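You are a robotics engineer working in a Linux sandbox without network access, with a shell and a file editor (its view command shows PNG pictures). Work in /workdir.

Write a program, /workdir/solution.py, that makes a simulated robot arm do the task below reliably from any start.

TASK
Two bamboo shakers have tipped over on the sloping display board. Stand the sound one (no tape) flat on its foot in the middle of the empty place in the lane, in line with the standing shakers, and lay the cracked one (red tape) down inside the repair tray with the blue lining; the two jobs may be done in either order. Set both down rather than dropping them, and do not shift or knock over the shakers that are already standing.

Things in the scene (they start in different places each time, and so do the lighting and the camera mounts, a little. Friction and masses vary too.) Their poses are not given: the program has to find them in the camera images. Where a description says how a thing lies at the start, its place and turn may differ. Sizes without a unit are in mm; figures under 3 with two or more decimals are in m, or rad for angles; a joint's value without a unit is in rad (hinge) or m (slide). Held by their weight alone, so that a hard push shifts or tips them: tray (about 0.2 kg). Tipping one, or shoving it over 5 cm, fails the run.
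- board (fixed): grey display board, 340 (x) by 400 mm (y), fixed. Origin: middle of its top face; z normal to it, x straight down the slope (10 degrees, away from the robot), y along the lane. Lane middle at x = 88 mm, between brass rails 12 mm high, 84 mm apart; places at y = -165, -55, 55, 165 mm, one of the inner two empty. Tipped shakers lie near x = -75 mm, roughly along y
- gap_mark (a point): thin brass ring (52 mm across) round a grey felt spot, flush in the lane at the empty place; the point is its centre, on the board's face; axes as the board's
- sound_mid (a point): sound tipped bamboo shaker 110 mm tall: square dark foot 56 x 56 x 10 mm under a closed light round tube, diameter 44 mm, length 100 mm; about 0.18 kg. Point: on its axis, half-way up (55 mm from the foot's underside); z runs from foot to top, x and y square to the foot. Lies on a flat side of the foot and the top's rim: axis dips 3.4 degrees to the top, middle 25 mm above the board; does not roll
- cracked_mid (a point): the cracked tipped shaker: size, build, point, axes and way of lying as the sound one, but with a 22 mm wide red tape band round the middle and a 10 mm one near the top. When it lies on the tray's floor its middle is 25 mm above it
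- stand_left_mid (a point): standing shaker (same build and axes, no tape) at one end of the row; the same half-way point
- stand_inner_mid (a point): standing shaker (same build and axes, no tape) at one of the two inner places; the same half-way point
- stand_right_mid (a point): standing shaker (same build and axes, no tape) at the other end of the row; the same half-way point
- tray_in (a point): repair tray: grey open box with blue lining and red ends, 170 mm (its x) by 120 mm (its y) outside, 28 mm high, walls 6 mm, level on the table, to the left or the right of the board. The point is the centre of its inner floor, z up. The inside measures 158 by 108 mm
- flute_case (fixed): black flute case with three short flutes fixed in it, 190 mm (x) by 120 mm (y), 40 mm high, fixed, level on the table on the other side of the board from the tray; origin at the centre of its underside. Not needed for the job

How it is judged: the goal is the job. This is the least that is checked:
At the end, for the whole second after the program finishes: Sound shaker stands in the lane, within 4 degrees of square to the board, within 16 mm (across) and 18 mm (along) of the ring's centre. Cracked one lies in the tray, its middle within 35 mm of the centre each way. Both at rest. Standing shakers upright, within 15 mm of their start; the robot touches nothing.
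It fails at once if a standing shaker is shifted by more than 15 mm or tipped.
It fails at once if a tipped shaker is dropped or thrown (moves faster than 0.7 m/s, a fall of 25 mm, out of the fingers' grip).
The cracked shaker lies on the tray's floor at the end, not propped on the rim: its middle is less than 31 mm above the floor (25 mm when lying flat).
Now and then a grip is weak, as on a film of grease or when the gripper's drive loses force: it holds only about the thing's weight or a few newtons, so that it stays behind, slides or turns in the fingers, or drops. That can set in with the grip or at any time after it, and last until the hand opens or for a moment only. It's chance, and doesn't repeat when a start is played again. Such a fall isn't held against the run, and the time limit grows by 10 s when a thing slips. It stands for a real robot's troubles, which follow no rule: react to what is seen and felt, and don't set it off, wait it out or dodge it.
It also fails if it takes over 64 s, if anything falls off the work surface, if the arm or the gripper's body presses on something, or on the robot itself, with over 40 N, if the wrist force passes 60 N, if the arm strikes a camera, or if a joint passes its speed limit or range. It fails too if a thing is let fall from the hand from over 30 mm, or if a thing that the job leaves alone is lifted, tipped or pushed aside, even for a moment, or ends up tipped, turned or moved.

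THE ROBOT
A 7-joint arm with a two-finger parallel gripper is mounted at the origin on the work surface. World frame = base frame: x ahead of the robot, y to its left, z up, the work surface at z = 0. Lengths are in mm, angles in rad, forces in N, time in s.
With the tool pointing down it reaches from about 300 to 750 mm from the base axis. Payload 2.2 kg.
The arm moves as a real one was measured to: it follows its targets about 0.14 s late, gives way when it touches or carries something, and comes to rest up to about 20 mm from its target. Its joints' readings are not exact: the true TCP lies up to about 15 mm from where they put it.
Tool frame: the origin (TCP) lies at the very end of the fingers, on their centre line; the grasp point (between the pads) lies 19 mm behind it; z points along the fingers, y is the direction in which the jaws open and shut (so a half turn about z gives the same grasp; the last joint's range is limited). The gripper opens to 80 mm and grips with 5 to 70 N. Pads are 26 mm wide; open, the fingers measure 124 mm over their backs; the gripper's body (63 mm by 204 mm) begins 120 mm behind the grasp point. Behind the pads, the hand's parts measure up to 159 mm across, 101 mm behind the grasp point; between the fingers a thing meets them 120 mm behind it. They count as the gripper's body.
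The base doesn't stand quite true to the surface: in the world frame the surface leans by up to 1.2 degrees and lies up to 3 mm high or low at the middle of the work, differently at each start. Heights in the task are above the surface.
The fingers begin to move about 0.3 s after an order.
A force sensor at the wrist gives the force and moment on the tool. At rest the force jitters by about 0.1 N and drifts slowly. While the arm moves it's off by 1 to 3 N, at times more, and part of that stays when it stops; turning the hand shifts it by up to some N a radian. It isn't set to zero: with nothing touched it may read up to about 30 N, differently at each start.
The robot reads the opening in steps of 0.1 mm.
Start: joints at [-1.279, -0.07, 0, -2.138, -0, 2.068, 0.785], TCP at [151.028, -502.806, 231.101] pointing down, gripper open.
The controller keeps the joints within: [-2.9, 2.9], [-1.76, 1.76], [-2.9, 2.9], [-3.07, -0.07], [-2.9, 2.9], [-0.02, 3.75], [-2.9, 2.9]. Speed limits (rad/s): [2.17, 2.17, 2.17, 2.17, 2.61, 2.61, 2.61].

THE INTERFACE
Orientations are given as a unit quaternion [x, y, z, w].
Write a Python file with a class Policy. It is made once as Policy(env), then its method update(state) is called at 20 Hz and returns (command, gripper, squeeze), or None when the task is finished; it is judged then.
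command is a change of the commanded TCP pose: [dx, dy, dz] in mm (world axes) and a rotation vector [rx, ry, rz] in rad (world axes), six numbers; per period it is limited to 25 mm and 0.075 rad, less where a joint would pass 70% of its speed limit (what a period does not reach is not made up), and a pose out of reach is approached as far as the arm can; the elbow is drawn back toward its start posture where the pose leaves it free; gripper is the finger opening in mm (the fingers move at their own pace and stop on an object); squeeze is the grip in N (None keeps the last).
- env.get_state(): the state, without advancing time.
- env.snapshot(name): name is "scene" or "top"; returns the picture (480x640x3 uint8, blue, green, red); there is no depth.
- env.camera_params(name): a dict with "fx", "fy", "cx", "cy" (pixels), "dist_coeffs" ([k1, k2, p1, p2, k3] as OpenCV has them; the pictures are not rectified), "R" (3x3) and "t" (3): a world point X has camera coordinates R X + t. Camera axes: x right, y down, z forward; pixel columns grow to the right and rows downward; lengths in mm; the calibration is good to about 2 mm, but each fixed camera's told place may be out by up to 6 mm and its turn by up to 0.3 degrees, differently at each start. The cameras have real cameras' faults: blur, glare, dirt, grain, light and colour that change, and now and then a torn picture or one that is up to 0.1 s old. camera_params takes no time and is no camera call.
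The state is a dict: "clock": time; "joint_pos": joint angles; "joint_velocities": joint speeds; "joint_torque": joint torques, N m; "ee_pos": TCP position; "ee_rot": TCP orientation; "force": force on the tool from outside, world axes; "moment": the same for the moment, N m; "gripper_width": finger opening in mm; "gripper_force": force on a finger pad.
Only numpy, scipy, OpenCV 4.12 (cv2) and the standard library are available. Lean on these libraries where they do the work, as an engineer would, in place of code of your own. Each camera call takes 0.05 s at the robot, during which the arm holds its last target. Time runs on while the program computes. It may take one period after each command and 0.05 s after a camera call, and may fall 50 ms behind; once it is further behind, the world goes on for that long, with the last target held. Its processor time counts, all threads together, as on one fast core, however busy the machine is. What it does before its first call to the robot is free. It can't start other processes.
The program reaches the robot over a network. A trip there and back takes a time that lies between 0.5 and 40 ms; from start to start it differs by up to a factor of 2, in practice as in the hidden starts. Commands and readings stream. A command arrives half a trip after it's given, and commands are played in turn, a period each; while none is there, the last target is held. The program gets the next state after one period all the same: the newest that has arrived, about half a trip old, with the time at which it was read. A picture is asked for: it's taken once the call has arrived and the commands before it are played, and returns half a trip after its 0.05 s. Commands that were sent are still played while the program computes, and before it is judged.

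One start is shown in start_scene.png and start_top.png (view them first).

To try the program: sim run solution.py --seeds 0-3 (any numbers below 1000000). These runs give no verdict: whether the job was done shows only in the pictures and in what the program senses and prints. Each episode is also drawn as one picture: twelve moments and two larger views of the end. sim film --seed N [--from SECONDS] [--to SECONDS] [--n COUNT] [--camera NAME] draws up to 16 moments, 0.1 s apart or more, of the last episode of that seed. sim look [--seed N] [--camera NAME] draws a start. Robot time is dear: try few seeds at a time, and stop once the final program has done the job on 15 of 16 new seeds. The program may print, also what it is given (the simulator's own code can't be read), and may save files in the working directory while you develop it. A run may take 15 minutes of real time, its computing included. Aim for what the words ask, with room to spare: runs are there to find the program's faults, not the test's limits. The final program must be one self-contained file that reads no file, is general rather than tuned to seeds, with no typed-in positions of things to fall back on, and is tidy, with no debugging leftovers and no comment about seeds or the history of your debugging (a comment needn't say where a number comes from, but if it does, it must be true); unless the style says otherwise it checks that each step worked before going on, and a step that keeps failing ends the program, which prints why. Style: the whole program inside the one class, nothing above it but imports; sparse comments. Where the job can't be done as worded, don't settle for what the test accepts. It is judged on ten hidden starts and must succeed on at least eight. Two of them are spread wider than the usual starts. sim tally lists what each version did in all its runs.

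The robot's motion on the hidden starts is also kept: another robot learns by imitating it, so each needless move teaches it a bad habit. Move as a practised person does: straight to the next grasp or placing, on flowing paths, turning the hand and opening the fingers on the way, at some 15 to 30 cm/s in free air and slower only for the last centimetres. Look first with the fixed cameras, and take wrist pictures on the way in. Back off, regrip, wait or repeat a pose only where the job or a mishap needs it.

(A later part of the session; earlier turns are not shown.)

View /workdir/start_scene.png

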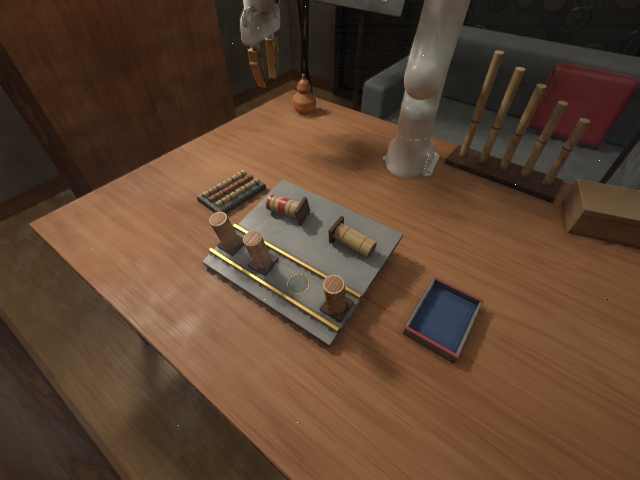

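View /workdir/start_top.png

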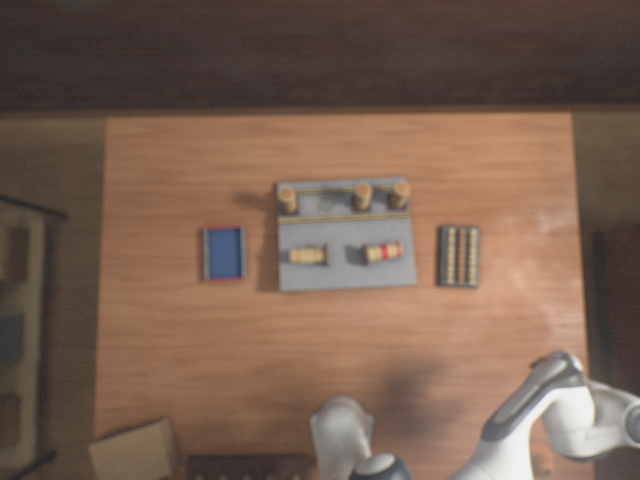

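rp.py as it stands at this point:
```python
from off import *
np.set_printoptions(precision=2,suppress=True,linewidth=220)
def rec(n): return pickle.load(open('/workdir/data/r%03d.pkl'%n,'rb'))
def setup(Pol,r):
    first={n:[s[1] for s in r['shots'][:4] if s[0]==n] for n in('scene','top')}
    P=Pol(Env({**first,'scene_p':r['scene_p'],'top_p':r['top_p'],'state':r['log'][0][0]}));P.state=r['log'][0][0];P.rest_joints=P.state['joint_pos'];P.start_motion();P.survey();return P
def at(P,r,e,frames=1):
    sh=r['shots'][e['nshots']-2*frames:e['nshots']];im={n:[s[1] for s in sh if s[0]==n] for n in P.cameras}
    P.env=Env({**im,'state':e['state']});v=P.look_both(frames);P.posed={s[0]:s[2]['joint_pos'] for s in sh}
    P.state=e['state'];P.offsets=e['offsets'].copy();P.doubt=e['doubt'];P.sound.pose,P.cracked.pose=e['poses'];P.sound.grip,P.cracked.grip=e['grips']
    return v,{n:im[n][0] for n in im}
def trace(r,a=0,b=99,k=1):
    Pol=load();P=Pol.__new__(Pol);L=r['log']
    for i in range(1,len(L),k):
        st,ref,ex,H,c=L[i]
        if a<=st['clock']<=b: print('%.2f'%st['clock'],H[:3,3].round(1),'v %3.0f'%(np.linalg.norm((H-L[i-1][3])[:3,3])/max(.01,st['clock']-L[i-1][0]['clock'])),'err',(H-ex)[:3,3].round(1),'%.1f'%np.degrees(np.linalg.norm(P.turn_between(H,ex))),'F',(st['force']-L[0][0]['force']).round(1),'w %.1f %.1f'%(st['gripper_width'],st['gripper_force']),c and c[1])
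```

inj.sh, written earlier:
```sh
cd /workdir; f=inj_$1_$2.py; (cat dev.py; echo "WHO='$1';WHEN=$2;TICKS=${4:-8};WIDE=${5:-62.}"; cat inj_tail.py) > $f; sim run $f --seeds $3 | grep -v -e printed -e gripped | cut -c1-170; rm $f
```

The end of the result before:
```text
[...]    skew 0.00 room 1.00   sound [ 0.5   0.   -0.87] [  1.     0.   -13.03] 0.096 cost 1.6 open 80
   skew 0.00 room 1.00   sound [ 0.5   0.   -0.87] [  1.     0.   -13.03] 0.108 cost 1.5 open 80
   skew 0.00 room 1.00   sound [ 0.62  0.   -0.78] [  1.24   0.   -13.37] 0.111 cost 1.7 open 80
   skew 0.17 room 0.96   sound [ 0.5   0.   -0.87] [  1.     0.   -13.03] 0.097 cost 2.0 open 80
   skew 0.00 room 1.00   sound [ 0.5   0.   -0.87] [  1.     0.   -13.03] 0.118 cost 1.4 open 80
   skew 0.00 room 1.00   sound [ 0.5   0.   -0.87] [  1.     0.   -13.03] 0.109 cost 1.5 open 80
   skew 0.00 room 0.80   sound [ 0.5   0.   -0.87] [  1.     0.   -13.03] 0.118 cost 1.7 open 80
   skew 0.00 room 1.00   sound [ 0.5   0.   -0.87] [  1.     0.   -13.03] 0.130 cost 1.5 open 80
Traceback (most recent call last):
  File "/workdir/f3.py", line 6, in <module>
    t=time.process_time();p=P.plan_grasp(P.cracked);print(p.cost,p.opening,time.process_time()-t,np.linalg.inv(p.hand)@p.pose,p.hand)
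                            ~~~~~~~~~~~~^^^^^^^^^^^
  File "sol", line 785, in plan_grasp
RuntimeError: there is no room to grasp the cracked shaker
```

```bash
cd /workdir && cat > f4.py <<'EOF'
from rp import *
from itertools import product
Pol=load();r=rec(21);P=setup(Pol,r)
e=[e for e in r['events'] if e['kind']=='found' and e['which']=='cracked'][0]
v,im=at(P,r,e,2);P.route.append(P.hand());P.fit_tray(v,P.tray)
S=P.find_shaker(v,P.cracked,P.cracked.pose[:3,3],True).pose
res=[]
pr=P.probes(56);pr[:,3]=100
obA=P.obstacles([]);ts=P.tray_solids;P.tray_solids=[];obB=P.obstacles([]);P.tray_solids=ts
for face,tilt,roll,along,depth,skew in product(range(4),(-.3,0,.3),np.arange(-.6,.61,.1),(-20,-2,10,20,35),(16.5,9,5),(0,)):
    h=S@P.pose((0,0,along),(0,0,face*np.pi/2+roll))@P.pose(turn=(0,np.pi/2+tilt,0))@P.pose((0,0,depth))
    if h[2,2]>-.6: continue
    j=h[:3,1];a=np.cross(j,np.cross([0,0,1],j));a/=np.linalg.norm(a)
    hs=[P.pose(k*a)@h for k in(0,6,12,18,25,35,45)]
    res.append((100*P.room(hs,pr,obA).min(),100*P.room(hs,pr,obB).min(),tilt,roll,along,depth))
res.sort(reverse=True);print(np.array(res[:12]))
EOF
OMP_NUM_THREADS=1 python3 f4.py
```

```text
[[  1.23   1.3    0.    -0.    -2.     5.  ]
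 [  0.93   2.59  -0.3   -0.    10.     5.  ]
 [  0.93   5.58   0.    -0.    10.     5.  ]
 [  0.89   0.89  -0.3   -0.1   -2.     5.  ]
 [  0.86   0.86   0.    -0.1  -20.     5.  ]
 [  0.74   2.39   0.     0.1   10.     5.  ]
 [  0.7    0.7    0.3   -0.1  -20.     9.  ]
 [  0.65   4.25   0.3   -0.1  -20.     5.  ]
 [  0.63   2.95  -0.3   -0.    10.     9.  ]
 [  0.57   5.17  -0.3   -0.1   10.     5.  ]
 [  0.44   1.03   0.    -0.2  -20.     9.  ]
 [  0.26   2.83   0.     0.1   10.     9.  ]]
```

```bash
cd /workdir && cat inj_tail.py; sh inj.sh cracked 0.3 303; sh inj.sh cracked 1.5 304
```

```text

_Dev = Policy
class Policy(_Dev):
    t0=None; n=0
    def update(s,st):
        c=super().update(st)
        if c is None: return c
        if s.held and s.held.name==WHO and s.t0 is None: s.t0=st['clock']
        if s.t0 is not None and st['clock']>=s.t0+WHEN and s.n<TICKS:
            if s.n==0: s.say('INJECT',(np.linalg.inv(s.board)@s.hand())[:3,3].round())
            s.n+=1; return c[0],WIDE,c[2]
        return c
seed 303: ran (30.16 s, 1.2 s of it while the program computed)
  peaks (forces smoothed over 0.04 s; joint_speed as a share of its limit): {'wrist_N': 2.94, 'joint_speed': 0.44}
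    0.00 grasp sound axis [ 0.5   0.   -0.87] at [  1.   0. -13.] skew 0.00 cost 1.6 open 80 t 0.10
    4.20 hand [-0.   0.4  1.9] step [-0.   0.4  1.9] 0.61 err [-7.6 -2.7  0.6]
    8.97 hand [-1.1  3.5 -2.3] step [-0.7  2.8 -5.8] 0.53 err [-9.  -7.  -5.1]
    8.97 inhand [-3.8  0.7 -4.6] [-0.3 -0.9 -0.3] slips 0 score 0.64 t 0.02
    10.39 down [4.6 3.1 1.3] h 2.1 [ 0.1 -0.3  0.4] touch True
    11.29 grasp cracked axis [1. 0. 0.] at [  2.   0. -16.] skew 0.00 cost 0.6 open 80 t 0.11
    13.09 hand [-3.1  1.5 -1.5] step [-2.1 -0.2  0.5] 0.56 err [ 2.5 -3.  -2.7]
    13.09 refit sound [ 8.4  3.7 56.5] [-0.02  0.01  1.  ] yaw 1 0.65 ev 116
    15.42 INJECT [-74.  92.  10.]
    Mishap at 16.5 s: the cracked shaker slipped out of the fingers.
    18.42 refit cracked [ 72.5 218.8 129.6] [ 0.8  -0.59 -0.14] yaw -10 0.07 ev 172
    18.42 found cracked [-2.5 31.1 22.8] [ 0.03 -1.   -0.07] 0.72 ev 249
    18.42 grasp cracked axis [-1.  0.  0.] at [ -2.   0. -16.] skew 0.00 cost 1.6 open 56 t 0.25
    21.73 hand [-4.2  0.8  1.7] step [-1.2 -1.8  3.3] 0.64 err [ 1.3  0.1 -3.2]
    21.73 refit sound [ 8.8  3.5 56.4] [-0.01  0.    1.  ] yaw 1 0.65 ev 69
    27.06 down [ 1.9 -0.7 -3.8] h -3.8 [-0.2 -0.3 -0. ] touch True
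    28.61 refit sound [ 8.3  3.3 55.9] [-0.02  0.01  1.  ] yaw 1 0.65 ev 132
    28.61 refit cracked [ 3.9  2.1 26. ] [-1.   -0.01 -0.07] yaw -22 0.69 ev 151
    Done: the sound shaker stands in the lane and the cracked one lies in the tray.
    saved 22
seed 303 drawn, picture: /workdir/pics/film_45_303.png
1 run
seed 304: ran (25.27 s, 1.33 s of it while the program computed)
  peaks (forces smoothed over 0.04 s; joint_speed as a share of its limit): {'wrist_N': 6.7, 'joint_speed': 0.59}
    0.00 grasp sound axis [ 0.5   0.   -0.87] at [  1.   0. -13.] skew 0.00 cost 1.5 open 80 t 0.10
    4.15 hand [-2.3  2.9 -0.7] step [-2.3  2.9 -0.7] 0.63 err [-2.1 -3.9  2.5]
    8.72 hand [-0.5  6.7 -0.4] step [ 0.9  3.5 -1.4] 0.46 err [-10.3  -3.9  -1.1]
    8.72 inhand [ 0.3  1.2 -0.4] [-0.3  1.7  0.3] slips 2 score 0.32 t 0.44
    10.44 down [-2.9  0.1  1. ] h 0.5 [ 0.  -0.1  0.1] touch True
    11.39 grasp cracked axis [-1. -0.  0.] at [ -2.  -0. -16.] skew 0.00 cost 0.5 open 80 t 0.11
    13.44 hand [ 1.4  3.5 -0.8] step [ 0.3 -1.7 -0.2] 0.31 err [ 4.7 -0.  -0.8]
    13.44 refit sound [ 9.6  0.4 55.3] [-0.  0.  1.] yaw 0 0.68 ev 137
    16.90 INJECT [ -91. -275.   32.]
    18.45 hand [6.6 7.  0.2] step [2.4 3.6 1.1] 0.57 err [  4.4  -0.6 -12.8]
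    18.45 inhand [-7.9 -3.  17.9] [-0.7  1.2  0.4] slips 16 score 0.28 t 0.45
    20.98 hand [7.8 8.8 1.7] step [1.1 1.9 1.4] 0.62 err [-2.5 -0.6 -6.5]
    20.98 inhand [-2.3 -0.8  4.9] [-0.1  1.9  0.5] slips 1 score 0.68 t 0.01
    22.09 down [-0.1  0.7  6.8] h 6.8 [-0.6 -1.6 -0.3] touch True
    23.74 refit sound [ 9.7  0.4 55.1] [-0.    0.01  1.  ] yaw 0 0.69 ev 137
    23.74 refit cracked [ 0.3  0.5 30.9] [-0.99  0.09 -0.07] yaw -6 0.65 ev 110
    Done: the sound shaker stands in the lane and the cracked one lies in the tray.
    saved 23
seed 304 drawn, picture: /workdir/pics/film_46_304.png
1 run
```

View /workdir/pics/film_46_304.png

```bash
cd /workdir && cat v1.py; OMP_NUM_THREADS=1 python3 -c "
from rp import *
trace(rec(23),8.4,11.4,2);print();trace(rec(23),16.8,23,2);print();trace(rec(22),8.6,11.2,2)"
```

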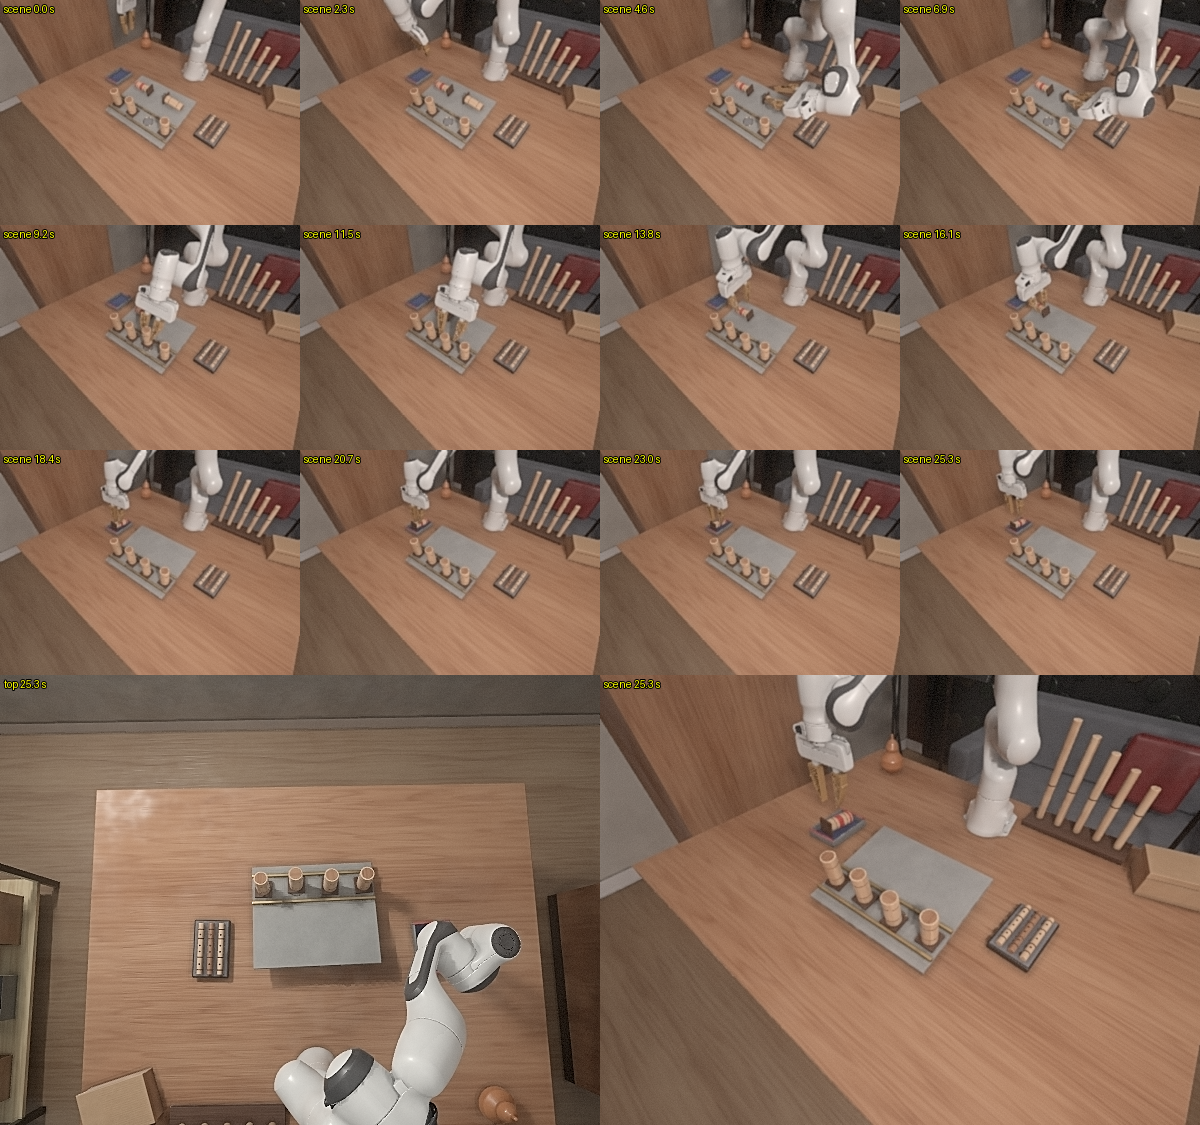

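```text
from rp import *
Pol=load();T=[]
for n in map(int,sys.argv[1:]):
    r=rec(n);P=setup(Pol,r)
    for e in r['events']:
        if e['kind']=='hand':
            v,im=at(P,r,e);hm=P.hand_model(P.state['gripper_width'])
            for c in P.cameras:
                H=P.hand(joints=P.posed[c]);so=P.moved(hm,H)
                if e['held']: s=getattr(P,e['held']);so+=P.moved(s.solids,H@s.grip)
                T.append(draw(P,c,im[c],so,P.fixtures()+P.arm_solids(),centre=P.apply(H,[0,0,-90]),half=(80,80),sc=3))
cv2.imwrite("z.png",tile(T[:16],4))
8.47 [587.1  54.7 121.6] v  74 err [-5.7  0.2  2.5] 3.1 F [ 5.7  0.8 -0.6] w 40.8 30.0 0.0
8.57 [590.5  51.2 117.7] v  58 err [-8.  -1.5  1.3] 2.6 F [ 4.8  0.1 -0.5] w 40.8 30.0 0.0
8.67 [591.5  48.4 114.6] v  38 err [-9.8 -3.5 -0.5] 1.8 F [ 4.4 -0.  -1. ] w 40.8 30.0 0.0
9.34 [595.   53.2 113.1] v   5 err [-7.9 -2.  -0.2] 0.5 F [ 4.8  0.3 -1. ] w 40.8 30.0 0.0
9.44 [595.1  53.3 113.1] v   4 err [-7.8 -1.9 -0.2] 0.5 F [ 4.6  0.5 -1. ] w 40.8 30.0 0.0
9.54 [595.1  54.  113.1] v  10 err [-7.7 -1.1  0.3] 0.5 F [ 4.7  0.4 -0.8] w 40.8 30.0 0.0
9.64 [594.7  55.4 112.7] v  18 err [-7.6  0.5  2.1] 0.4 F [ 5.1  0.6 -0.6] w 40.8 30.0 0.0
9.74 [593.5  57.  110.7] v  31 err [-7.6  2.6  4.5] 0.3 F [ 4.4  1.1 -1.5] w 40.8 30.0 0.0
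9.84 [591.9  57.8 106.8] v  47 err [-7.6  4.   6.3] 0.3 F [ 5.3  0.3 -0.6] w 40.8 30.0 0.0
9.94 [590.2  57.2 101.6] v  56 err [-8.1  3.9  6.3] 0.3 F [ 4.7 -0.9 -1.1] w 40.8 30.0 0.0
10.04 [589.4  55.7  96.4] v  54 err [-8.   2.7  5. ] 0.3 F [ 4.9  0.8 -0.7] w 40.8 30.0 0.0
10.14 [589.6  54.2  91.7] v  48 err [-7.3  1.3  2.9] 0.3 F [ 4.8  0.6 -1. ] w 40.8 30.0 0.0
10.24 [590.   53.3  87.4] v  42 err [-6.5  0.3  1.1] 0.2 F [ 4.9  0.3 -1.2] w 40.8 30.0 0.0
10.34 [590.5  52.9  84. ] v  32 err [-5.5 -0.1 -0. ] 0.2 F [5.2 0.6 1.1] w 40.8 30.0 0.0
10.44 [592.9  53.1  83.7] v  23 err [-2.7  0.1  2.1] 0.2 F [5.7 0.1 1.7] w 40.8 30.0 76.0
10.54 [594.3  53.2  84. ] v  15 err [-1.4  0.2  1.6] 0.3 F [ 5.2  0.3 -0.4] w 40.8 30.0 76.0
10.64 [594.9  53.3  84.4] v   6 err [-1.3  0.3 -0.5] 0.3 F [ 5.3  0.5 -0.8] w 40.8 30.0 76.0
10.74 [595.   53.4  84.5] v   1 err [-1.2  0.5 -0.5] 0.3 F [ 5.3  0.2 -1. ] w 40.8 30.0 76.0
10.84 [595.   53.6  84.4] v   1 err [-1.2  0.6 -0.5] 0.4 F [ 4.8  0.6 -0.1] w 44.2 0.0 76.0
10.94 [596.   53.8  85.2] v  18 err [-0.2  0.9  0.3] 0.5 F [ 5.1 -0.2  0.4] w 53.3 0.0 76.0
11.04 [597.3  54.   86.3] v  17 err [1.1 1.  1.3] 0.6 F [4.9 0.4 1. ] w 63.1 0.0 76.0
11.14 [598.5  54.1  87.4] v  17 err [2.8 1.1 0.9] 0.7 F [4.9 0.2 0.5] w 72.8 0.0 76.0
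11.24 [598.4  54.4  89.1] v  25 err [ 4.6  1.7 -3.3] 0.5 F [ 6.1  0.8 -0.3] w 75.6 0.0 76.0
11.34 [597.1  55.   95.2] v  76 err [ 7.2  2.5 -9.3] 0.4 F [ 5.6  0.4 -0.3] w 76.0 0.0 76.0

16.85 [ 425.8 -273.1  103.2] v 216 err [-1.6 13.9  7.2] 3.4 F [ 4.4  2.4 -0.5] w 40.5 29.9 0.0
16.95 [ 421.  -294.2   99. ] v 222 err [-0.6 14.3  5.3] 3.4 F [ 6.6  2.6 -2.2] w 40.5 29.9 0.0
17.05 [ 415.6 -315.8   94.9] v 228 err [ 0.8 14.2  3.5] 3.3 F [ 6.1  1.9 -2.1] w 40.5 29.9 0.0
17.15 [ 409.3 -337.6   91.1] v 230 err [ 2.4 13.8  2. ] 3.3 F [ 6.9  2.6 -2.7] w 40.5 29.9 0.0
17.25 [ 402.6 -357.6   87. ] v 208 err [ 3.8 13.4  1.1] 3.2 F [ 5.1  0.7 -3.1] w 41.0 20.2 0.0
17.35 [ 396.7 -372.6   81.2] v 159 err [ 4.3 12.6  1.6] 2.6 F [ 4.6 -0.6  0.6] w 48.2 0.0 0.0
17.45 [ 391.8 -381.8   73.3] v 125 err [ 2.7 10.3  3.9] 1.7 F [ 3.5  0.4 -0.6] w 57.8 0.0 0.0
17.55 [ 387.8 -387.    63.8] v 113 err [-0.5  6.7  6.5] 1.0 F [ 3.7 -0.9 -0. ] w 61.5 0.0 0.0
17.65 [ 386.  -389.9   54.3] v  97 err [-2.1  3.8  7.4] 0.6 F [ 4.5  0.6 -0.4] w 61.5 0.0 0.0
17.75 [ 386.8 -391.2   45.4] v  87 err [-1.4  2.3  6.5] 0.4 F [3.8 0.7 5.9] w 54.3 3.1 0.0
17.85 [ 389.7 -396.6   42.5] v  61 err [ 1.7 -3.1 10. ] 0.7 F [ 4.6 -0.8  3.8] w 44.6 1.6 0.0
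17.95 [ 390.8 -398.3   40.9] v  13 err [ 2.7 -4.8  6.7] 0.7 F [3.8 0.6 5.5] w 34.8 15.4 0.0
18.05 [ 391.6 -398.4   41.2] v   6 err [ 3.5 -4.8  1.1] 0.7 F [3.5 0.  4. ] w 31.7 26.3 0.0
18.15 [ 391.9 -398.1   41.2] v   4 err [ 3.8 -4.5 -0.3] 0.7 F [ 4.  -0.5  2.9] w 31.7 26.1 0.0
18.25 [ 392.  -397.3   41.6] v  12 err [ 3.8 -3.6 -3.4] 0.4 F [ 4.  -0.1  0.5] w 31.6 25.4 0.0
18.35 [ 392.1 -395.7   41.9] v  16 err [ 3.9 -2.  -7.9] 0.2 F [4.6 0.2 0.2] w 31.6 25.2 0.0
18.45 [ 395.  -390.7   43.3] v 104 err [  4.4  -0.6 -11.2] 0.4 F [ 5.2  0.3 -0.6] w 31.6 25.0 0.0
19.08 [ 394.4 -389.1   45.5] v   1 err [  3.7   1.  -10.6] 0.7 F [ 4.7  0.4 -1.9] w 31.6 24.7 0.0
19.18 [ 394.1 -389.4   46.1] v  10 err [  3.5   0.8 -10. ] 0.6 F [ 4.5  0.3 -2.5] w 31.6 24.7 0.0
19.28 [ 394.2 -390.1   47.5] v  18 err [ 3.5  0.1 -8.2] 0.5 F [ 4.6  0.5 -2.2] w 31.6 24.7 0.0
19.38 [ 394.4 -390.6   48.5] v  10 err [ 3.5 -0.2 -5.9] 0.4 F [ 4.4  0.8 -1.8] w 31.6 24.7 0.0
19.48 [ 394.5 -390.9   48.9] v   3 err [ 3.4 -0.1 -3.6] 0.5 F [ 4.4  0.8 -1.7] w 31.6 24.7 0.0
19.58 [ 394.6 -390.7   48.9] v   4 err [ 3.2  0.4 -1.4] 0.6 F [ 4.2  1.  -1.8] w 31.6 24.7 0.0
19.68 [ 394.9 -390.3   48.7] v   5 err [3.2 1.2 0.9] 0.7 F [ 4.7  0.4 -2.1] w 31.6 24.7 0.0
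19.78 [ 394.9 -390.1   48.6] v   2 err [2.9 1.8 3.1] 0.8 F [ 4.7  0.3 -1.6] w 31.6 24.7 0.0
19.88 [ 394.8 -390.    48.4] v   2 err [2.5 2.2 5.3] 0.8 F [ 4.8  0.5 -1.9] w 31.6 24.7 0.0
19.98 [ 394.4 -390.2   48.3] v   5 err [1.9 2.4 7.5] 0.8 F [ 5.1  0.5 -1.1] w 31.6 24.7 0.0
20.08 [ 393.8 -390.6   47.7] v  12 err [1.  2.4 9.3] 0.7 F [ 4.6  1.  -1.5] w 31.6 24.7 0.0
20.18 [ 393.1 -391.1   45.5] v  27 err [-0.1  2.3  9.5] 0.6 F [ 5.1  0.2 -1.4] w 31.6 24.7 0.0
20.28 [ 392.8 -391.6   42.6] v  26 err [-0.6  2.2  8.9] 0.5 F [3.3 2.6 6.9] w 31.7 27.3 0.0
20.38 [ 393.4 -392.3   42.7] v   7 err [-0.3  1.9 11.4] 0.6 F [4.2 1.6 4.8] w 31.7 26.5 0.0
20.48 [ 393.5 -392.4   42.7] v   1 err [-0.2  1.7 10.6] 0.6 F [4.3 1.7 4.5] w 31.7 26.4 0.0
20.58 [ 393.5 -392.4   42.7] v   1 err [0.1 1.4 7.8] 0.5 F [4.3 1.6 4.4] w 31.7 26.5 0.0
20.68 [ 393.4 -392.8   42.8] v   6 err [-0.   1.   6.6] 0.4 F [4.5 1.5 2.5] w 31.7 26.0 0.0
20.78 [ 392.9 -393.6   43. ] v  11 err [-0.5  0.3  3.2] 0.5 F [4.7 1.3 0.4] w 31.6 25.4 0.0
20.88 [ 392.  -394.2   43.1] v  11 err [-1.6 -0.3 -1.5] 0.7 F [ 5.2  0.6 -0.4] w 31.6 25.2 0.0
20.98 [ 392.1 -392.7   44.6] v  47 err [-2.5 -0.6 -4.9] 0.7 F [ 4.8  0.6 -1.2] w 31.6 25.0 0.0
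21.24 [ 390.7 -393.1   45.1] v   4 err [-3.9 -1.1 -5.9] 0.7 F [ 4.9  0.7 -1.7] w 31.6 24.9 0.0
21.34 [ 390.9 -393.    45.4] v   5 err [-3.8 -0.9 -5.6] 0.7 F [ 4.6  0.7 -1.3] w 31.6 24.8 0.0
21.44 [ 391.1 -392.2   45.5] v   9 err [-3.6 -0.  -5. ] 0.6 F [ 4.5  0.4 -1.3] w 31.6 24.8 0.0
21.54 [ 391.4 -391.3   45.3] v   8 err [-3.5  1.  -4.1] 0.5 F [ 4.   1.1 -0.8] w 31.6 25.1 0.0
21.64 [ 391.9 -391.2   45. ] v   7 err [-3.2  1.5 -2.4] 0.3 F [ 3.7  0.8 -0. ] w 31.6 25.2 0.0
21.74 [ 392.8 -391.7   44.8] v  12 err [-2.5  1.4 -0.3] 0.2 F [4.7 0.5 0.3] w 31.6 25.3 0.0
21.84 [ 394.  -392.6   44.5] v  17 err [-1.5  0.9  1.7] 0.2 F [3.9 0.8 1.3] w 31.6 25.7 0.0
21.94 [ 395.5 -393.9   44.3] v  20 err [-0.3 -0.   3.9] 0.4 F [4.  1.4 2.6] w 31.7 25.9 0.0
22.04 [ 396.9 -395.3   44.1] v  20 err [ 0.8 -1.   6. ] 0.6 F [4.1 1.5 4.4] w 31.7 26.4 0.0
22.14 [ 398.2 -396.5   44. ] v  17 err [ 1.8 -1.8  8.2] 0.8 F [4.3 1.6 3.7] w 31.7 26.4 64.0
22.24 [ 398.7 -397.1   44.2] v   4 err [ 2.8 -3.   3.9] 0.7 F [4.5 1.3 2.5] w 31.7 26.0 64.0
22.34 [ 398.7 -397.1   44.1] v   1 err [ 2.8 -2.9  3.9] 0.7 F [4.2 1.1 2.6] w 31.7 26.0 64.0
22.44 [ 398.7 -397.1   44.1] v   0 err [ 2.8 -3.   3.8] 0.7 F [4.2 1.4 2.5] w 32.2 21.3 64.0
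22.54 [ 398.9 -397.1   44.2] v   3 err [ 2.9 -3.   3.9] 0.7 F [4.6 1.  1.2] w 39.6 1.0 64.0
22.64 [ 398.6 -396.6   43.2] v  16 err [ 2.7 -2.5  2.9] 0.6 F [5.4 0.8 0.4] w 49.1 0.0 64.0
22.74 [ 398.  -396.    41.6] v  18 err [ 2.  -1.9  1.3] 0.4 F [4.6 1.  0.2] w 59.1 0.0 64.0
22.84 [ 397.3 -395.3   40.8] v  13 err [ 1.3 -1.2  0. ] 0.2 F [ 4.   0.5 -0.4] w 63.3 0.0 64.0
22.94 [ 396.9 -394.9   41.8] v  17 err [ 0.9 -0.7 -2.1] 0.2 F [3.7 0.5 0.2] w 64.0 0.0 64.0

8.62 [568.2 129.9 122.6] v 153 err [-13.7  -8.1   4.2] 3.5 F [-1.1  8.9  0.1] w 41.7 30.0 0.0
8.72 [576.7 136.5 115.7] v 118 err [-14.4  -9.2   0.8] 3.1 F [-0.3  8.6 -0.3] w 41.7 30.0 0.0
8.82 [583.  140.4 110.9] v  79 err [-12.6  -9.2  -2.2] 2.3 F [ 1.   8.2 -0. ] w 41.7 30.0 0.0
8.92 [586.7 142.8 108.1] v  43 err [-10.   -7.7  -4.6] 1.4 F [ 0.3  8.4 -1. ] w 41.7 30.0 0.0
9.24 [591.4 147.9 104. ] v  19 err [-4.7 -5.4 -2.7] 0.7 F [0.8 7.4 0.3] w 41.7 30.0 0.0
9.34 [591.9 148.1 104.6] v   7 err [-4.2 -5.3 -2.2] 0.7 F [ 1.3  7.5 -0. ] w 41.7 30.0 0.0
9.44 [592.6 148.4 104.9] v  10 err [-3.5 -4.9 -1.2] 0.6 F [1.  7.6 0.1] w 41.7 30.0 0.0
9.54 [593.9 149.3 104.4] v  19 err [-2.6 -3.7  0.5] 0.5 F [0.6 7.5 0.7] w 41.7 30.0 0.0
9.64 [595.6 150.6 102. ] v  36 err [-1.5 -1.8  2.8] 0.4 F [1.  7.3 0.7] w 41.7 30.0 0.0
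9.74 [597.3 152.2  98. ] v  48 err [-0.3  0.4  4.5] 0.4 F [0.6 7.6 0.3] w 41.7 30.0 0.0
9.84 [598.5 153.5  93.3] v  51 err [0.6 2.2 4.4] 0.5 F [1.8 7.7 0.1] w 41.7 30.0 0.0
9.94 [599.1 154.4  88.5] v  47 err [1.4 3.3 2.9] 0.6 F [ 0.4  7.9 -0.2] w 41.7 30.0 0.0
10.04 [599.5 154.6  84.4] v  40 err [2.2 3.5 1.2] 0.5 F [0.8 8.  0.8] w 41.7 30.0 0.0
10.14 [599.8 154.2  81.1] v  32 err [2.9 3.2 0.3] 0.5 F [0.7 7.8 0.6] w 41.7 30.0 0.0
10.24 [600.6 154.1  79.7] v  17 err [4.1 3.1 1.3] 0.4 F [1.  7.8 2.1] w 41.7 30.0 0.0
10.34 [601.  154.1  79.6] v   2 err [4.9 3.2 3.6] 0.4 F [0.8 7.8 3.7] w 41.7 30.0 0.0
10.44 [601.2 154.1  79.6] v   3 err [5.6 3.2 6. ] 0.5 F [0.9 7.7 4.1] w 41.7 30.0 76.0
10.54 [601.2 154.2  79.6] v   1 err [4.8 3.2 1.4] 0.6 F [1.1 8.1 3.8] w 41.7 30.0 76.0
10.64 [601.2 154.1  79.7] v   1 err [4.8 3.2 1.5] 0.6 F [1.1 7.8 3.7] w 41.7 30.0 76.0
10.74 [601.2 154.1  79.6] v   1 err [4.8 3.2 1.5] 0.6 F [1.8 7.9 2.9] w 42.1 13.5 76.0
10.84 [601.2 154.1  79.6] v   1 err [4.8 3.2 1.4] 0.6 F [1.  8.  2.4] w 49.3 0.0 76.0
10.94 [601.2 154.3  79.7] v   2 err [4.8 3.3 1.4] 0.6 F [1.3 7.9 2.5] w 59.0 0.0 76.0
11.04 [601.3 154.2  79.8] v   2 err [5.4 3.3 0.1] 0.6 F [1.3 7.7 1.8] w 68.9 0.0 76.0
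11.14 [600.9 153.8  82. ] v  32 err [ 7.2  2.9 -3.6] 0.5 F [1.3 8.6 1.8] w 75.1 0.0 76.0
```

```bash
cd /workdir && cat > g1.py <<'EOF'
from rp import *
Pol=load()
for n in range(2,24):
  try:
    r=rec(n);P=setup(Pol,r);L=r['log']
    ev=r['events'];ih=[e for e in ev if e['kind']=='inhand' and e['held']=='sound'];rf=[e for e in ev if e['kind']=='refit' and e['which']=='sound']
    if not ih or not rf: continue
    e=ih[-1];t=e['state']['clock'];rf=[x for x in rf if x['state']['clock']>t][0]
    B=np.linalg.inv(P.board@P.pose((88,P.gap,55)))
    i=next(i for i,l in enumerate(L) if l[0]['clock']>t and l[4] and l[4][1]>50)
    j=next(k for k in range(i,len(L)) if L[k][0]['gripper_width']>44)
    g=rf['grips'][0]
    a,b=B@L[i][3]@g,B@L[j][3]@g
    print(n,'contact',a[:3,3].round(1),'open',b[:3,3].round(1),'seen',(B@rf['pose'])[:3,3].round(1),'d',((B@rf['pose'])-b)[:3,3].round(1),'tilt',np.degrees(b[:2,2]).round(1),'dgrip',(g-e['grips'][0])[:3,3].round(1),'w',L[i][0]['gripper_width'])
  except Exception as x: print(n,repr(x))
EOF
OMP_NUM_THREADS=1 python3 g1.py; OMP_NUM_THREADS=1 python3 v1.py 22 23
```

View /workdir/z.png

```text
2 contact [1.6 2.4 1.8] open [2.2 2.2 1.8] seen [3.5 3.  1.4] d [ 1.2  0.8 -0.5] tilt [-0.5 -0.2] dgrip [-0.7 -0.3  3.1] w 41.538
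3 contact [ 4.2  0.2 -0.1] open [ 4.4  0.2 -0.2] seen [ 5.9  2.3 -1. ] d [ 1.5  2.1 -0.8] tilt [-0.8 -0.3] dgrip [-1.8 -0.7  6.3] w 41.538
4 contact [-0.9  1.1  0.7] open [-0.2  1.   0.7] seen [2.2 1.8 1.3] d [2.4 0.7 0.6] tilt [-0.8 -0.6] dgrip [-2.6 -1.   4.1] w 41.666999999999994
5 contact [ 2.2  0.2 -1.9] open [ 2.4  0.1 -2. ] seen [ 2.5 -1.  -1.9] d [ 0.1 -1.1  0. ] tilt [-0.7 -0.1] dgrip [ 0.1 -0.5  2.7] w 41.40899999999999
6 contact [4.5 1.  1.4] open [5.1 1.1 1.3] seen [6.  1.5 1.9] d [1.  0.4 0.5] tilt [-0.5 -0.5] dgrip [ 0.1 -0.1  0.4] w 41.538
7 contact [4.6 0.1 3.5] open [ 5.3 -0.   3.1] seen [ 8.8 -0.2  2.1] d [ 3.4 -0.2 -1. ] tilt [-0.7 -0. ] dgrip [-4.3  1.  -3.1] w 42.183
8 contact [ 1.2  0.8 -1.1] open [ 1.9  1.  -0.9] seen [ 3.4  2.3 -1.3] d [ 1.5  1.4 -0.4] tilt [-0.5 -0.5] dgrip [-1.6 -0.5  5.9] w 41.538
9 contact [-4.9  0.5  1.8] open [-0.5  2.1  3.2] seen [6.3 3.1 2.4] d [ 6.9  1.  -0.8] tilt [-0.4 -1. ] dgrip [-0.8  0.4 -0.3] w 41.666999999999994
10 contact [ 2.   0.2 -0. ] open [2.4 0.7 0.2] seen [ 5.2  0.  -0.2] d [ 2.8 -0.6 -0.4] tilt [-0.4 -0.1] dgrip [-3.2  0.   1.9] w 41.538
11 contact [-2.8 -0.3  3.9] open [-0.2  0.   4.3] seen [ 3.3 -0.8  4.2] d [ 3.6 -0.8 -0.1] tilt [-0.4 -0.3] dgrip [-2.6  0.4 -1.5] w 41.666999999999994
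12 contact [1.6 0.5 0.5] open [2.5 0.5 0.7] seen [4.3 3.  1.3] d [1.8 2.4 0.6] tilt [-0.3 -0.5] dgrip [-2.7 -0.6  6.8] w 41.538
13 contact [2.8 0.6 2.9] open [3.2 0.7 3. ] seen [3.4 1.  1.9] d [ 0.2  0.3 -1.1] tilt [-0.4 -0.2] dgrip [-3.8  0.1  1.8] w 41.666999999999994
14 contact [-1.4  1.4  8.6] open [-1.   1.3  8.4] seen [4.3 9.2 7.8] d [ 5.2  7.9 -0.7] tilt [ 0.2 -0.5] dgrip [0. 0. 0.] w 41.538
15 contact [0.7 1.6 1.4] open [2.5 1.8 1.6] seen [7.  1.6 1.7] d [ 4.5 -0.2  0.2] tilt [-0.3 -0.6] dgrip [-0.2 -0.5  2.5] w 41.538
16 contact [-6.3  0.7  2.1] open [-4.8  1.9  2.7] seen [-0.3  1.7  1.4] d [ 4.5 -0.2 -1.3] tilt [-0.2 -0.8] dgrip [-1.8  0.7 -0.4] w 41.666999999999994
17 contact [-3.9 -0.5  4.5] open [-3.  -0.   4.6] seen [-0.4 -1.4  2.8] d [ 2.6 -1.3 -1.8] tilt [-0.3 -0.2] dgrip [-2.2  1.  -0.9] w 41.666999999999994
18 contact [-2.3  0.5 -2.3] open [-1.7  0.3 -2.2] seen [-0.4  0.5 -2.7] d [ 1.3  0.2 -0.5] tilt [-0.3 -0.1] dgrip [ 0.5  0.4 -3.6] w 41.538
19 contact [-1.3  1.  -1. ] open [-0.9  1.2 -1.1] seen [ 0.   2.5 -0.2] d [1.  1.4 0.9] tilt [-0.4 -0.4] dgrip [-1.1 -0.3  0.7] w 41.666999999999994
20 contact [ 2.3 -0.3  2.9] open [1.8 0.  3.4] seen [ 5.  -1.3  1.8] d [ 3.2 -1.3 -1.7] tilt [-0.6  0.6] dgrip [-1.3 -1.4  2.4] w 41.279999999999994
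21 contact [-4.7  0.   0.5] open [-3.9  0.3  0.8] seen [-2.2 -0.7  0.7] d [ 1.7 -1.  -0. ] tilt [-0.2 -0.2] dgrip [-1.7  0.5  1.9] w 41.538
22 contact [2.3 2.8 2. ] open [2.5 2.8 2.2] seen [8.4 3.7 1.5] d [ 5.9  0.9 -0.7] tilt [-0.4 -0. ] dgrip [-3.8  0.7 -4.6] w 41.666999999999994
23 contact [-5.   0.2  0.5] open [-3.1  0.6  1.5] seen [9.6 0.4 0.3] d [12.7 -0.2 -1.3] tilt [-0.3 -0.2] dgrip [ 0.3  1.2 -0.4] w 40.763999999999996
```

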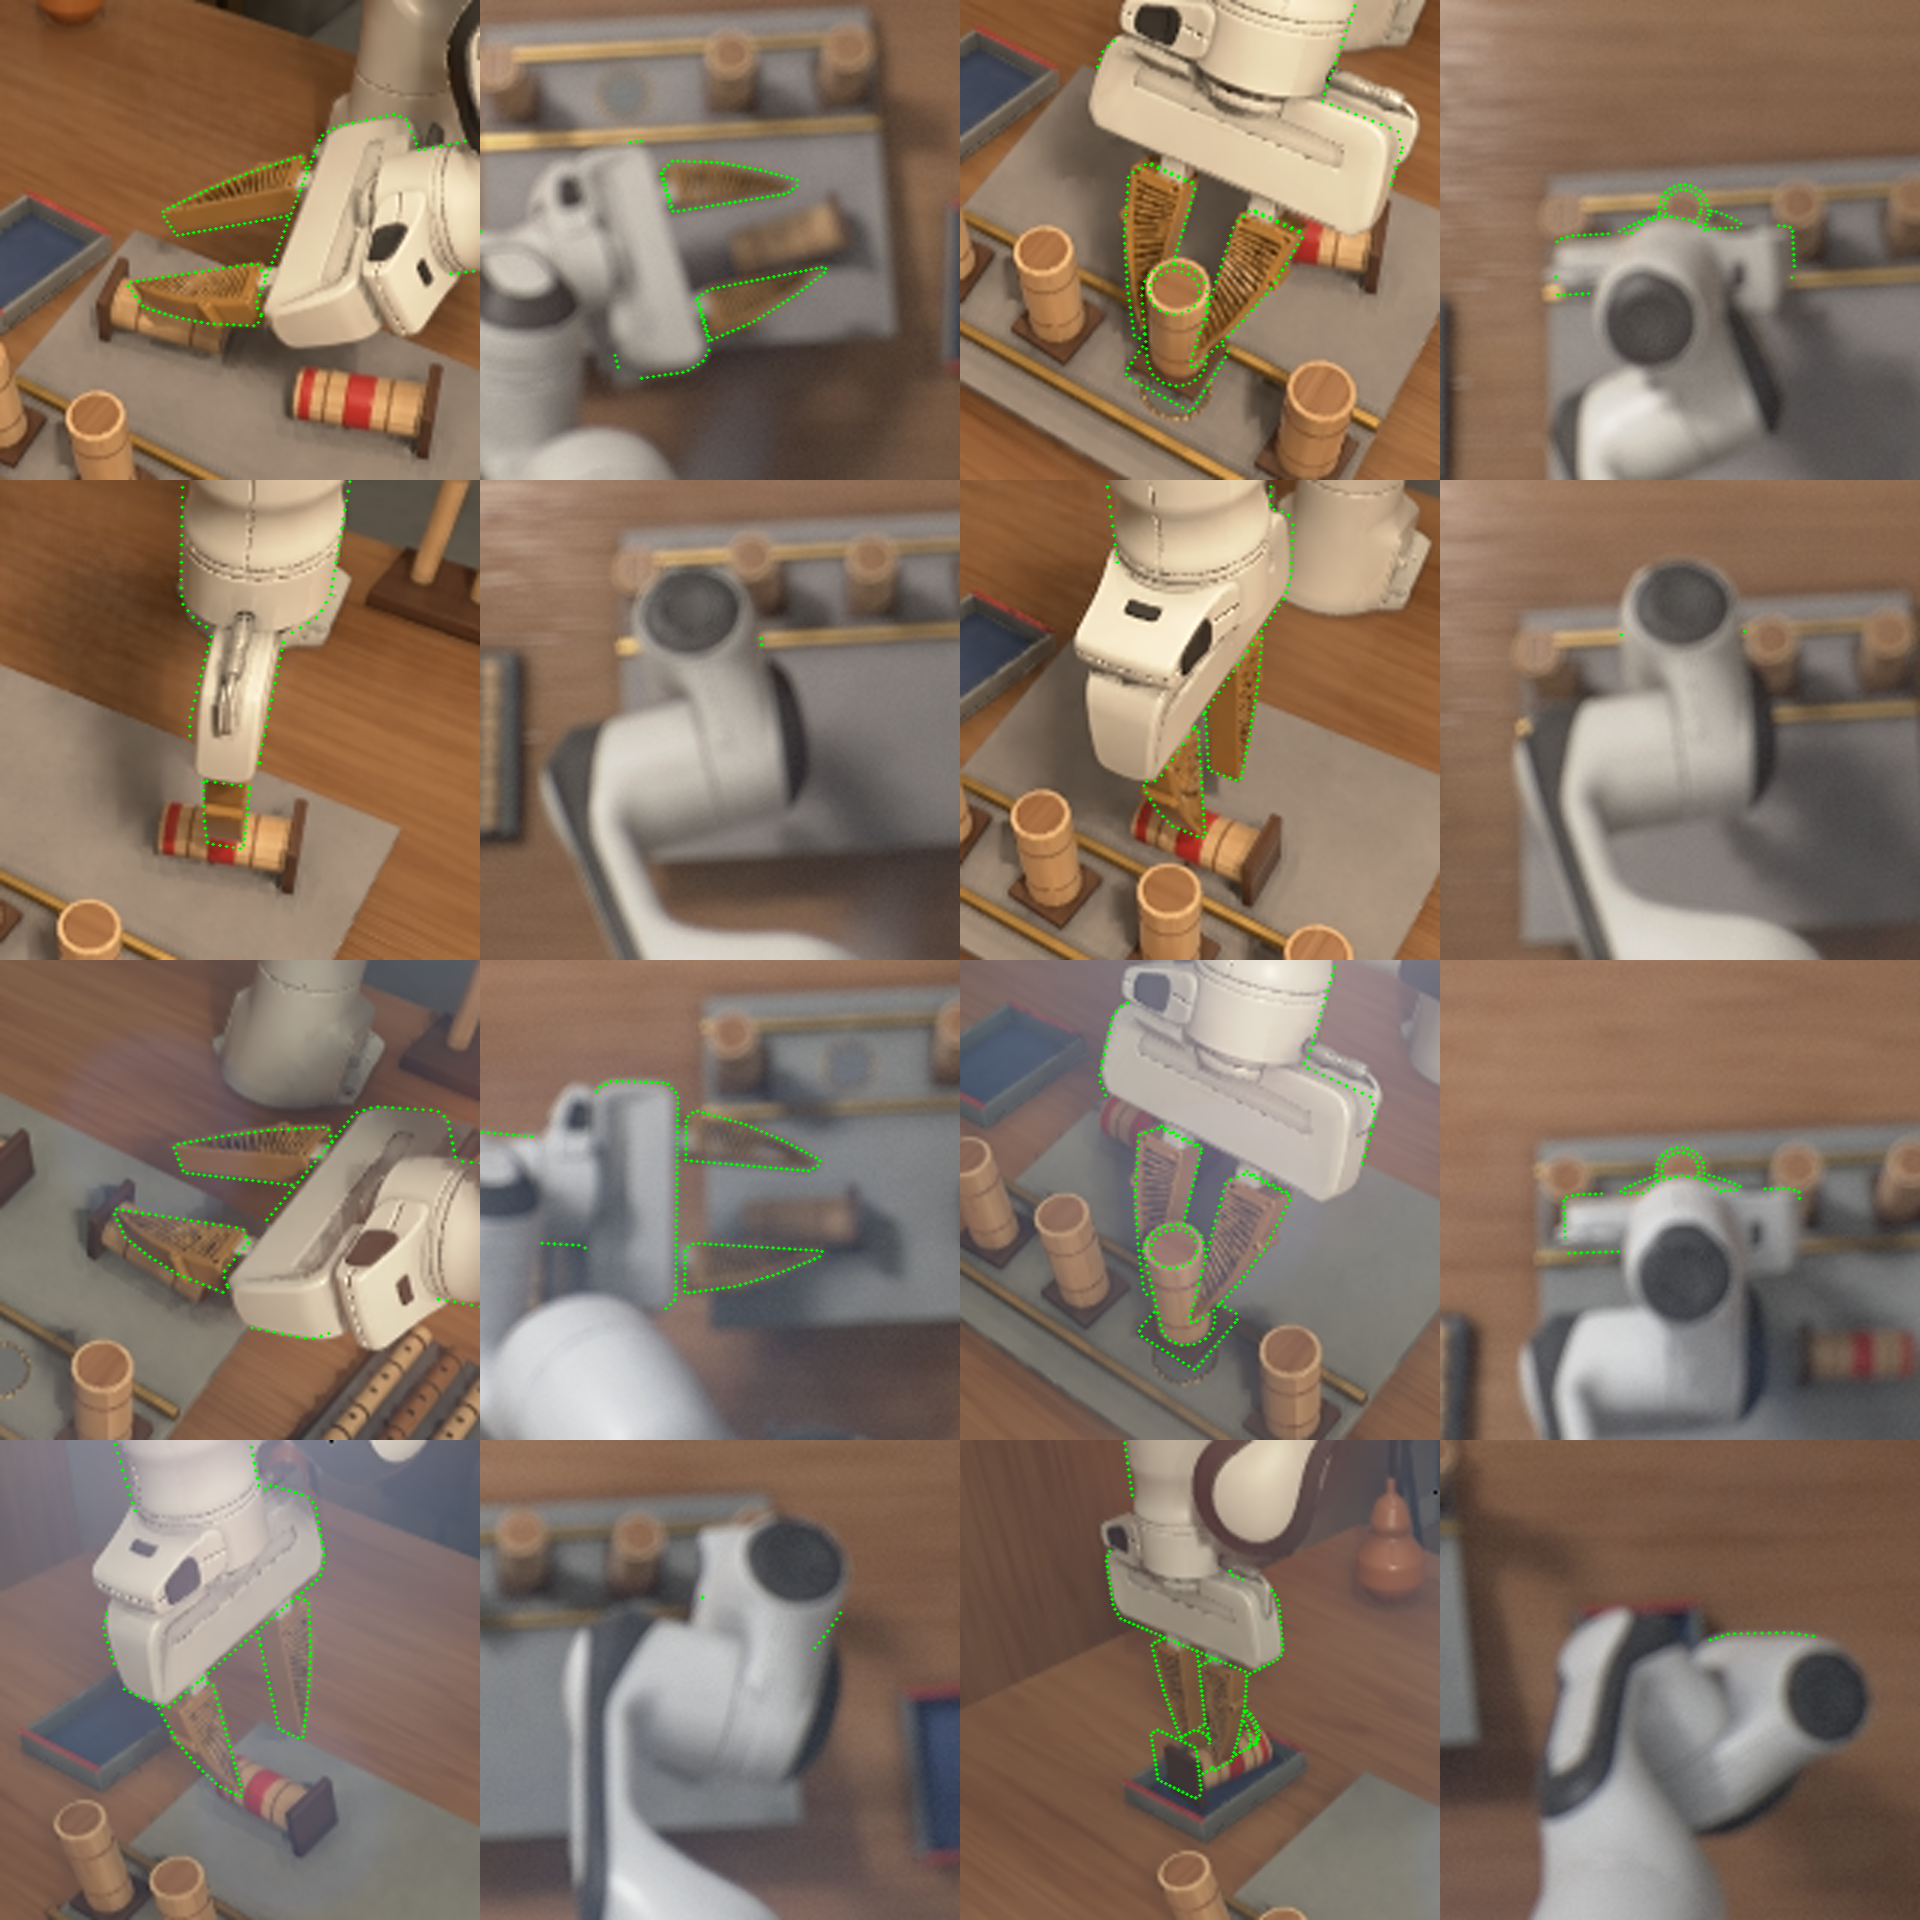

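```bash
cd /workdir && sim film --seed 304 --from 8.7 --to 12 --n 12 --camera scene; OMP_NUM_THREADS=1 python3 -c "
from rp import *
for n in (9,15,16,22,23,13,5,19,18):
  r=rec(n);e=[e for e in r['events'] if e['kind']=='inhand'][0];t=e['state']['clock']
  Pol=load();P=Pol(Env({'scene_p':r['scene_p'],'top_p':r['top_p']}))
  sh=r['shots'][e['nshots']-2:e['nshots']]
  print(n,t,[(s[0],round(s[2]['clock'],2),P.links(s[2]['joint_pos'])[7][:3,3].round(1)) for s in sh])
  print('   ',[(round(l[0]['clock'],2),P.links(l[0]['joint_pos'])[7][:3,3].round(1).tolist()) for l in r['log'] if t-.16<l[0]['clock']<t+.01])
"
```

```text
picture: /workdir/pics/part_1_304.png
9 8.8417 [('scene', 8.94, array([662.5,  55.2, 109.9])), ('top', 9.03, array([663.5,  55.5, 110.6]))]
    [(8.69, [660.9, 57.6, 114.8]), (8.74, [661.4, 56.5, 112.9]), (8.79, [661.5, 55.6, 111.4]), (8.84, [661.5, 55.1, 110.3])]
15 8.75 [('scene', 8.85, array([602.7,  41.8, 118.4])), ('top', 8.93, array([603.9,  41.9, 119.1]))]
    [(8.6, [603.1, 42.9, 125.6]), (8.65, [602.3, 42.1, 121.8]), (8.7, [601.6, 41.7, 119.4]), (8.75, [601.4, 41.6, 118.1])]
16 8.9083 [('scene', 9.01, array([661. ,  52.8, 110.8])), ('top', 9.09, array([662. ,  53.4, 111.4]))]
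    [(8.76, [659.7, 55.7, 115.7]), (8.81, [660.1, 54.4, 113.8]), (8.86, [660.1, 53.4, 112.3]), (8.91, [660.1, 52.8, 111.3])]
22 8.9667 [('scene', 9.06, array([590.1, 143.7, 104.3])), ('top', 9.14, array([591.4, 144. , 105.4]))]
    [(8.82, [583.4, 139.7, 107.4]), (8.87, [585.6, 141.1, 105.8]), (8.92, [587.1, 142.1, 104.6]), (8.97, [588.2, 142.8, 104.0])]
23 8.7167 [('scene', 8.8, array([593.8,  44.6, 112.3])), ('top', 8.88, array([594.9,  45.4, 113. ]))]
    [(8.57, [591.9, 48.0, 116.8]), (8.62, [592.6, 46.3, 115.0]), (8.67, [592.9, 45.2, 113.6]), (8.72, [593.2, 44.6, 112.7])]
13 9.125 [('scene', 9.2, array([625.9, 140.4, 104.1])), ('top', 9.28, array([626.6, 141.4, 104.8]))]
    [(8.97, [621.5, 136.6, 108.6]), (9.03, [623.3, 137.6, 106.4]), (9.07, [624.4, 138.5, 104.9]), (9.12, [625.1, 139.3, 104.1])]
5 9.325 [('scene', 9.43, array([684.3,  -3.9, 114.3])), ('top', 9.51, array([684.4,  -4.2, 114.3]))]
    [(9.18, [681.0, -6.3, 111.4]), (9.22, [682.2, -5.3, 112.2]), (9.28, [683.1, -4.5, 113.0]), (9.32, [683.8, -4.1, 113.7])]
19 15.5167 [('scene', 15.6, array([603.1,  70. , 113. ])), ('top', 15.68, array([604.2,  70.6, 113.7]))]
    [(15.37, [601.6, 72.5, 117.1]), (15.42, [602.1, 71.2, 115.5]), (15.47, [602.2, 70.3, 114.2]), (15.52, [602.4, 69.9, 113.3])]
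18 8.1 [('scene', 8.18, array([639. , -65.7, 119.7])), ('top', 8.27, array([640.6, -64.4, 120.6]))]
    [(7.95, [636.1, -72.0, 125.3]), (8.0, [636.7, -69.8, 122.6]), (8.05, [637.1, -68.4, 120.7]), (8.1, [637.6, -67.4, 119.6])]
```

View /workdir/pics/part_1_304.png

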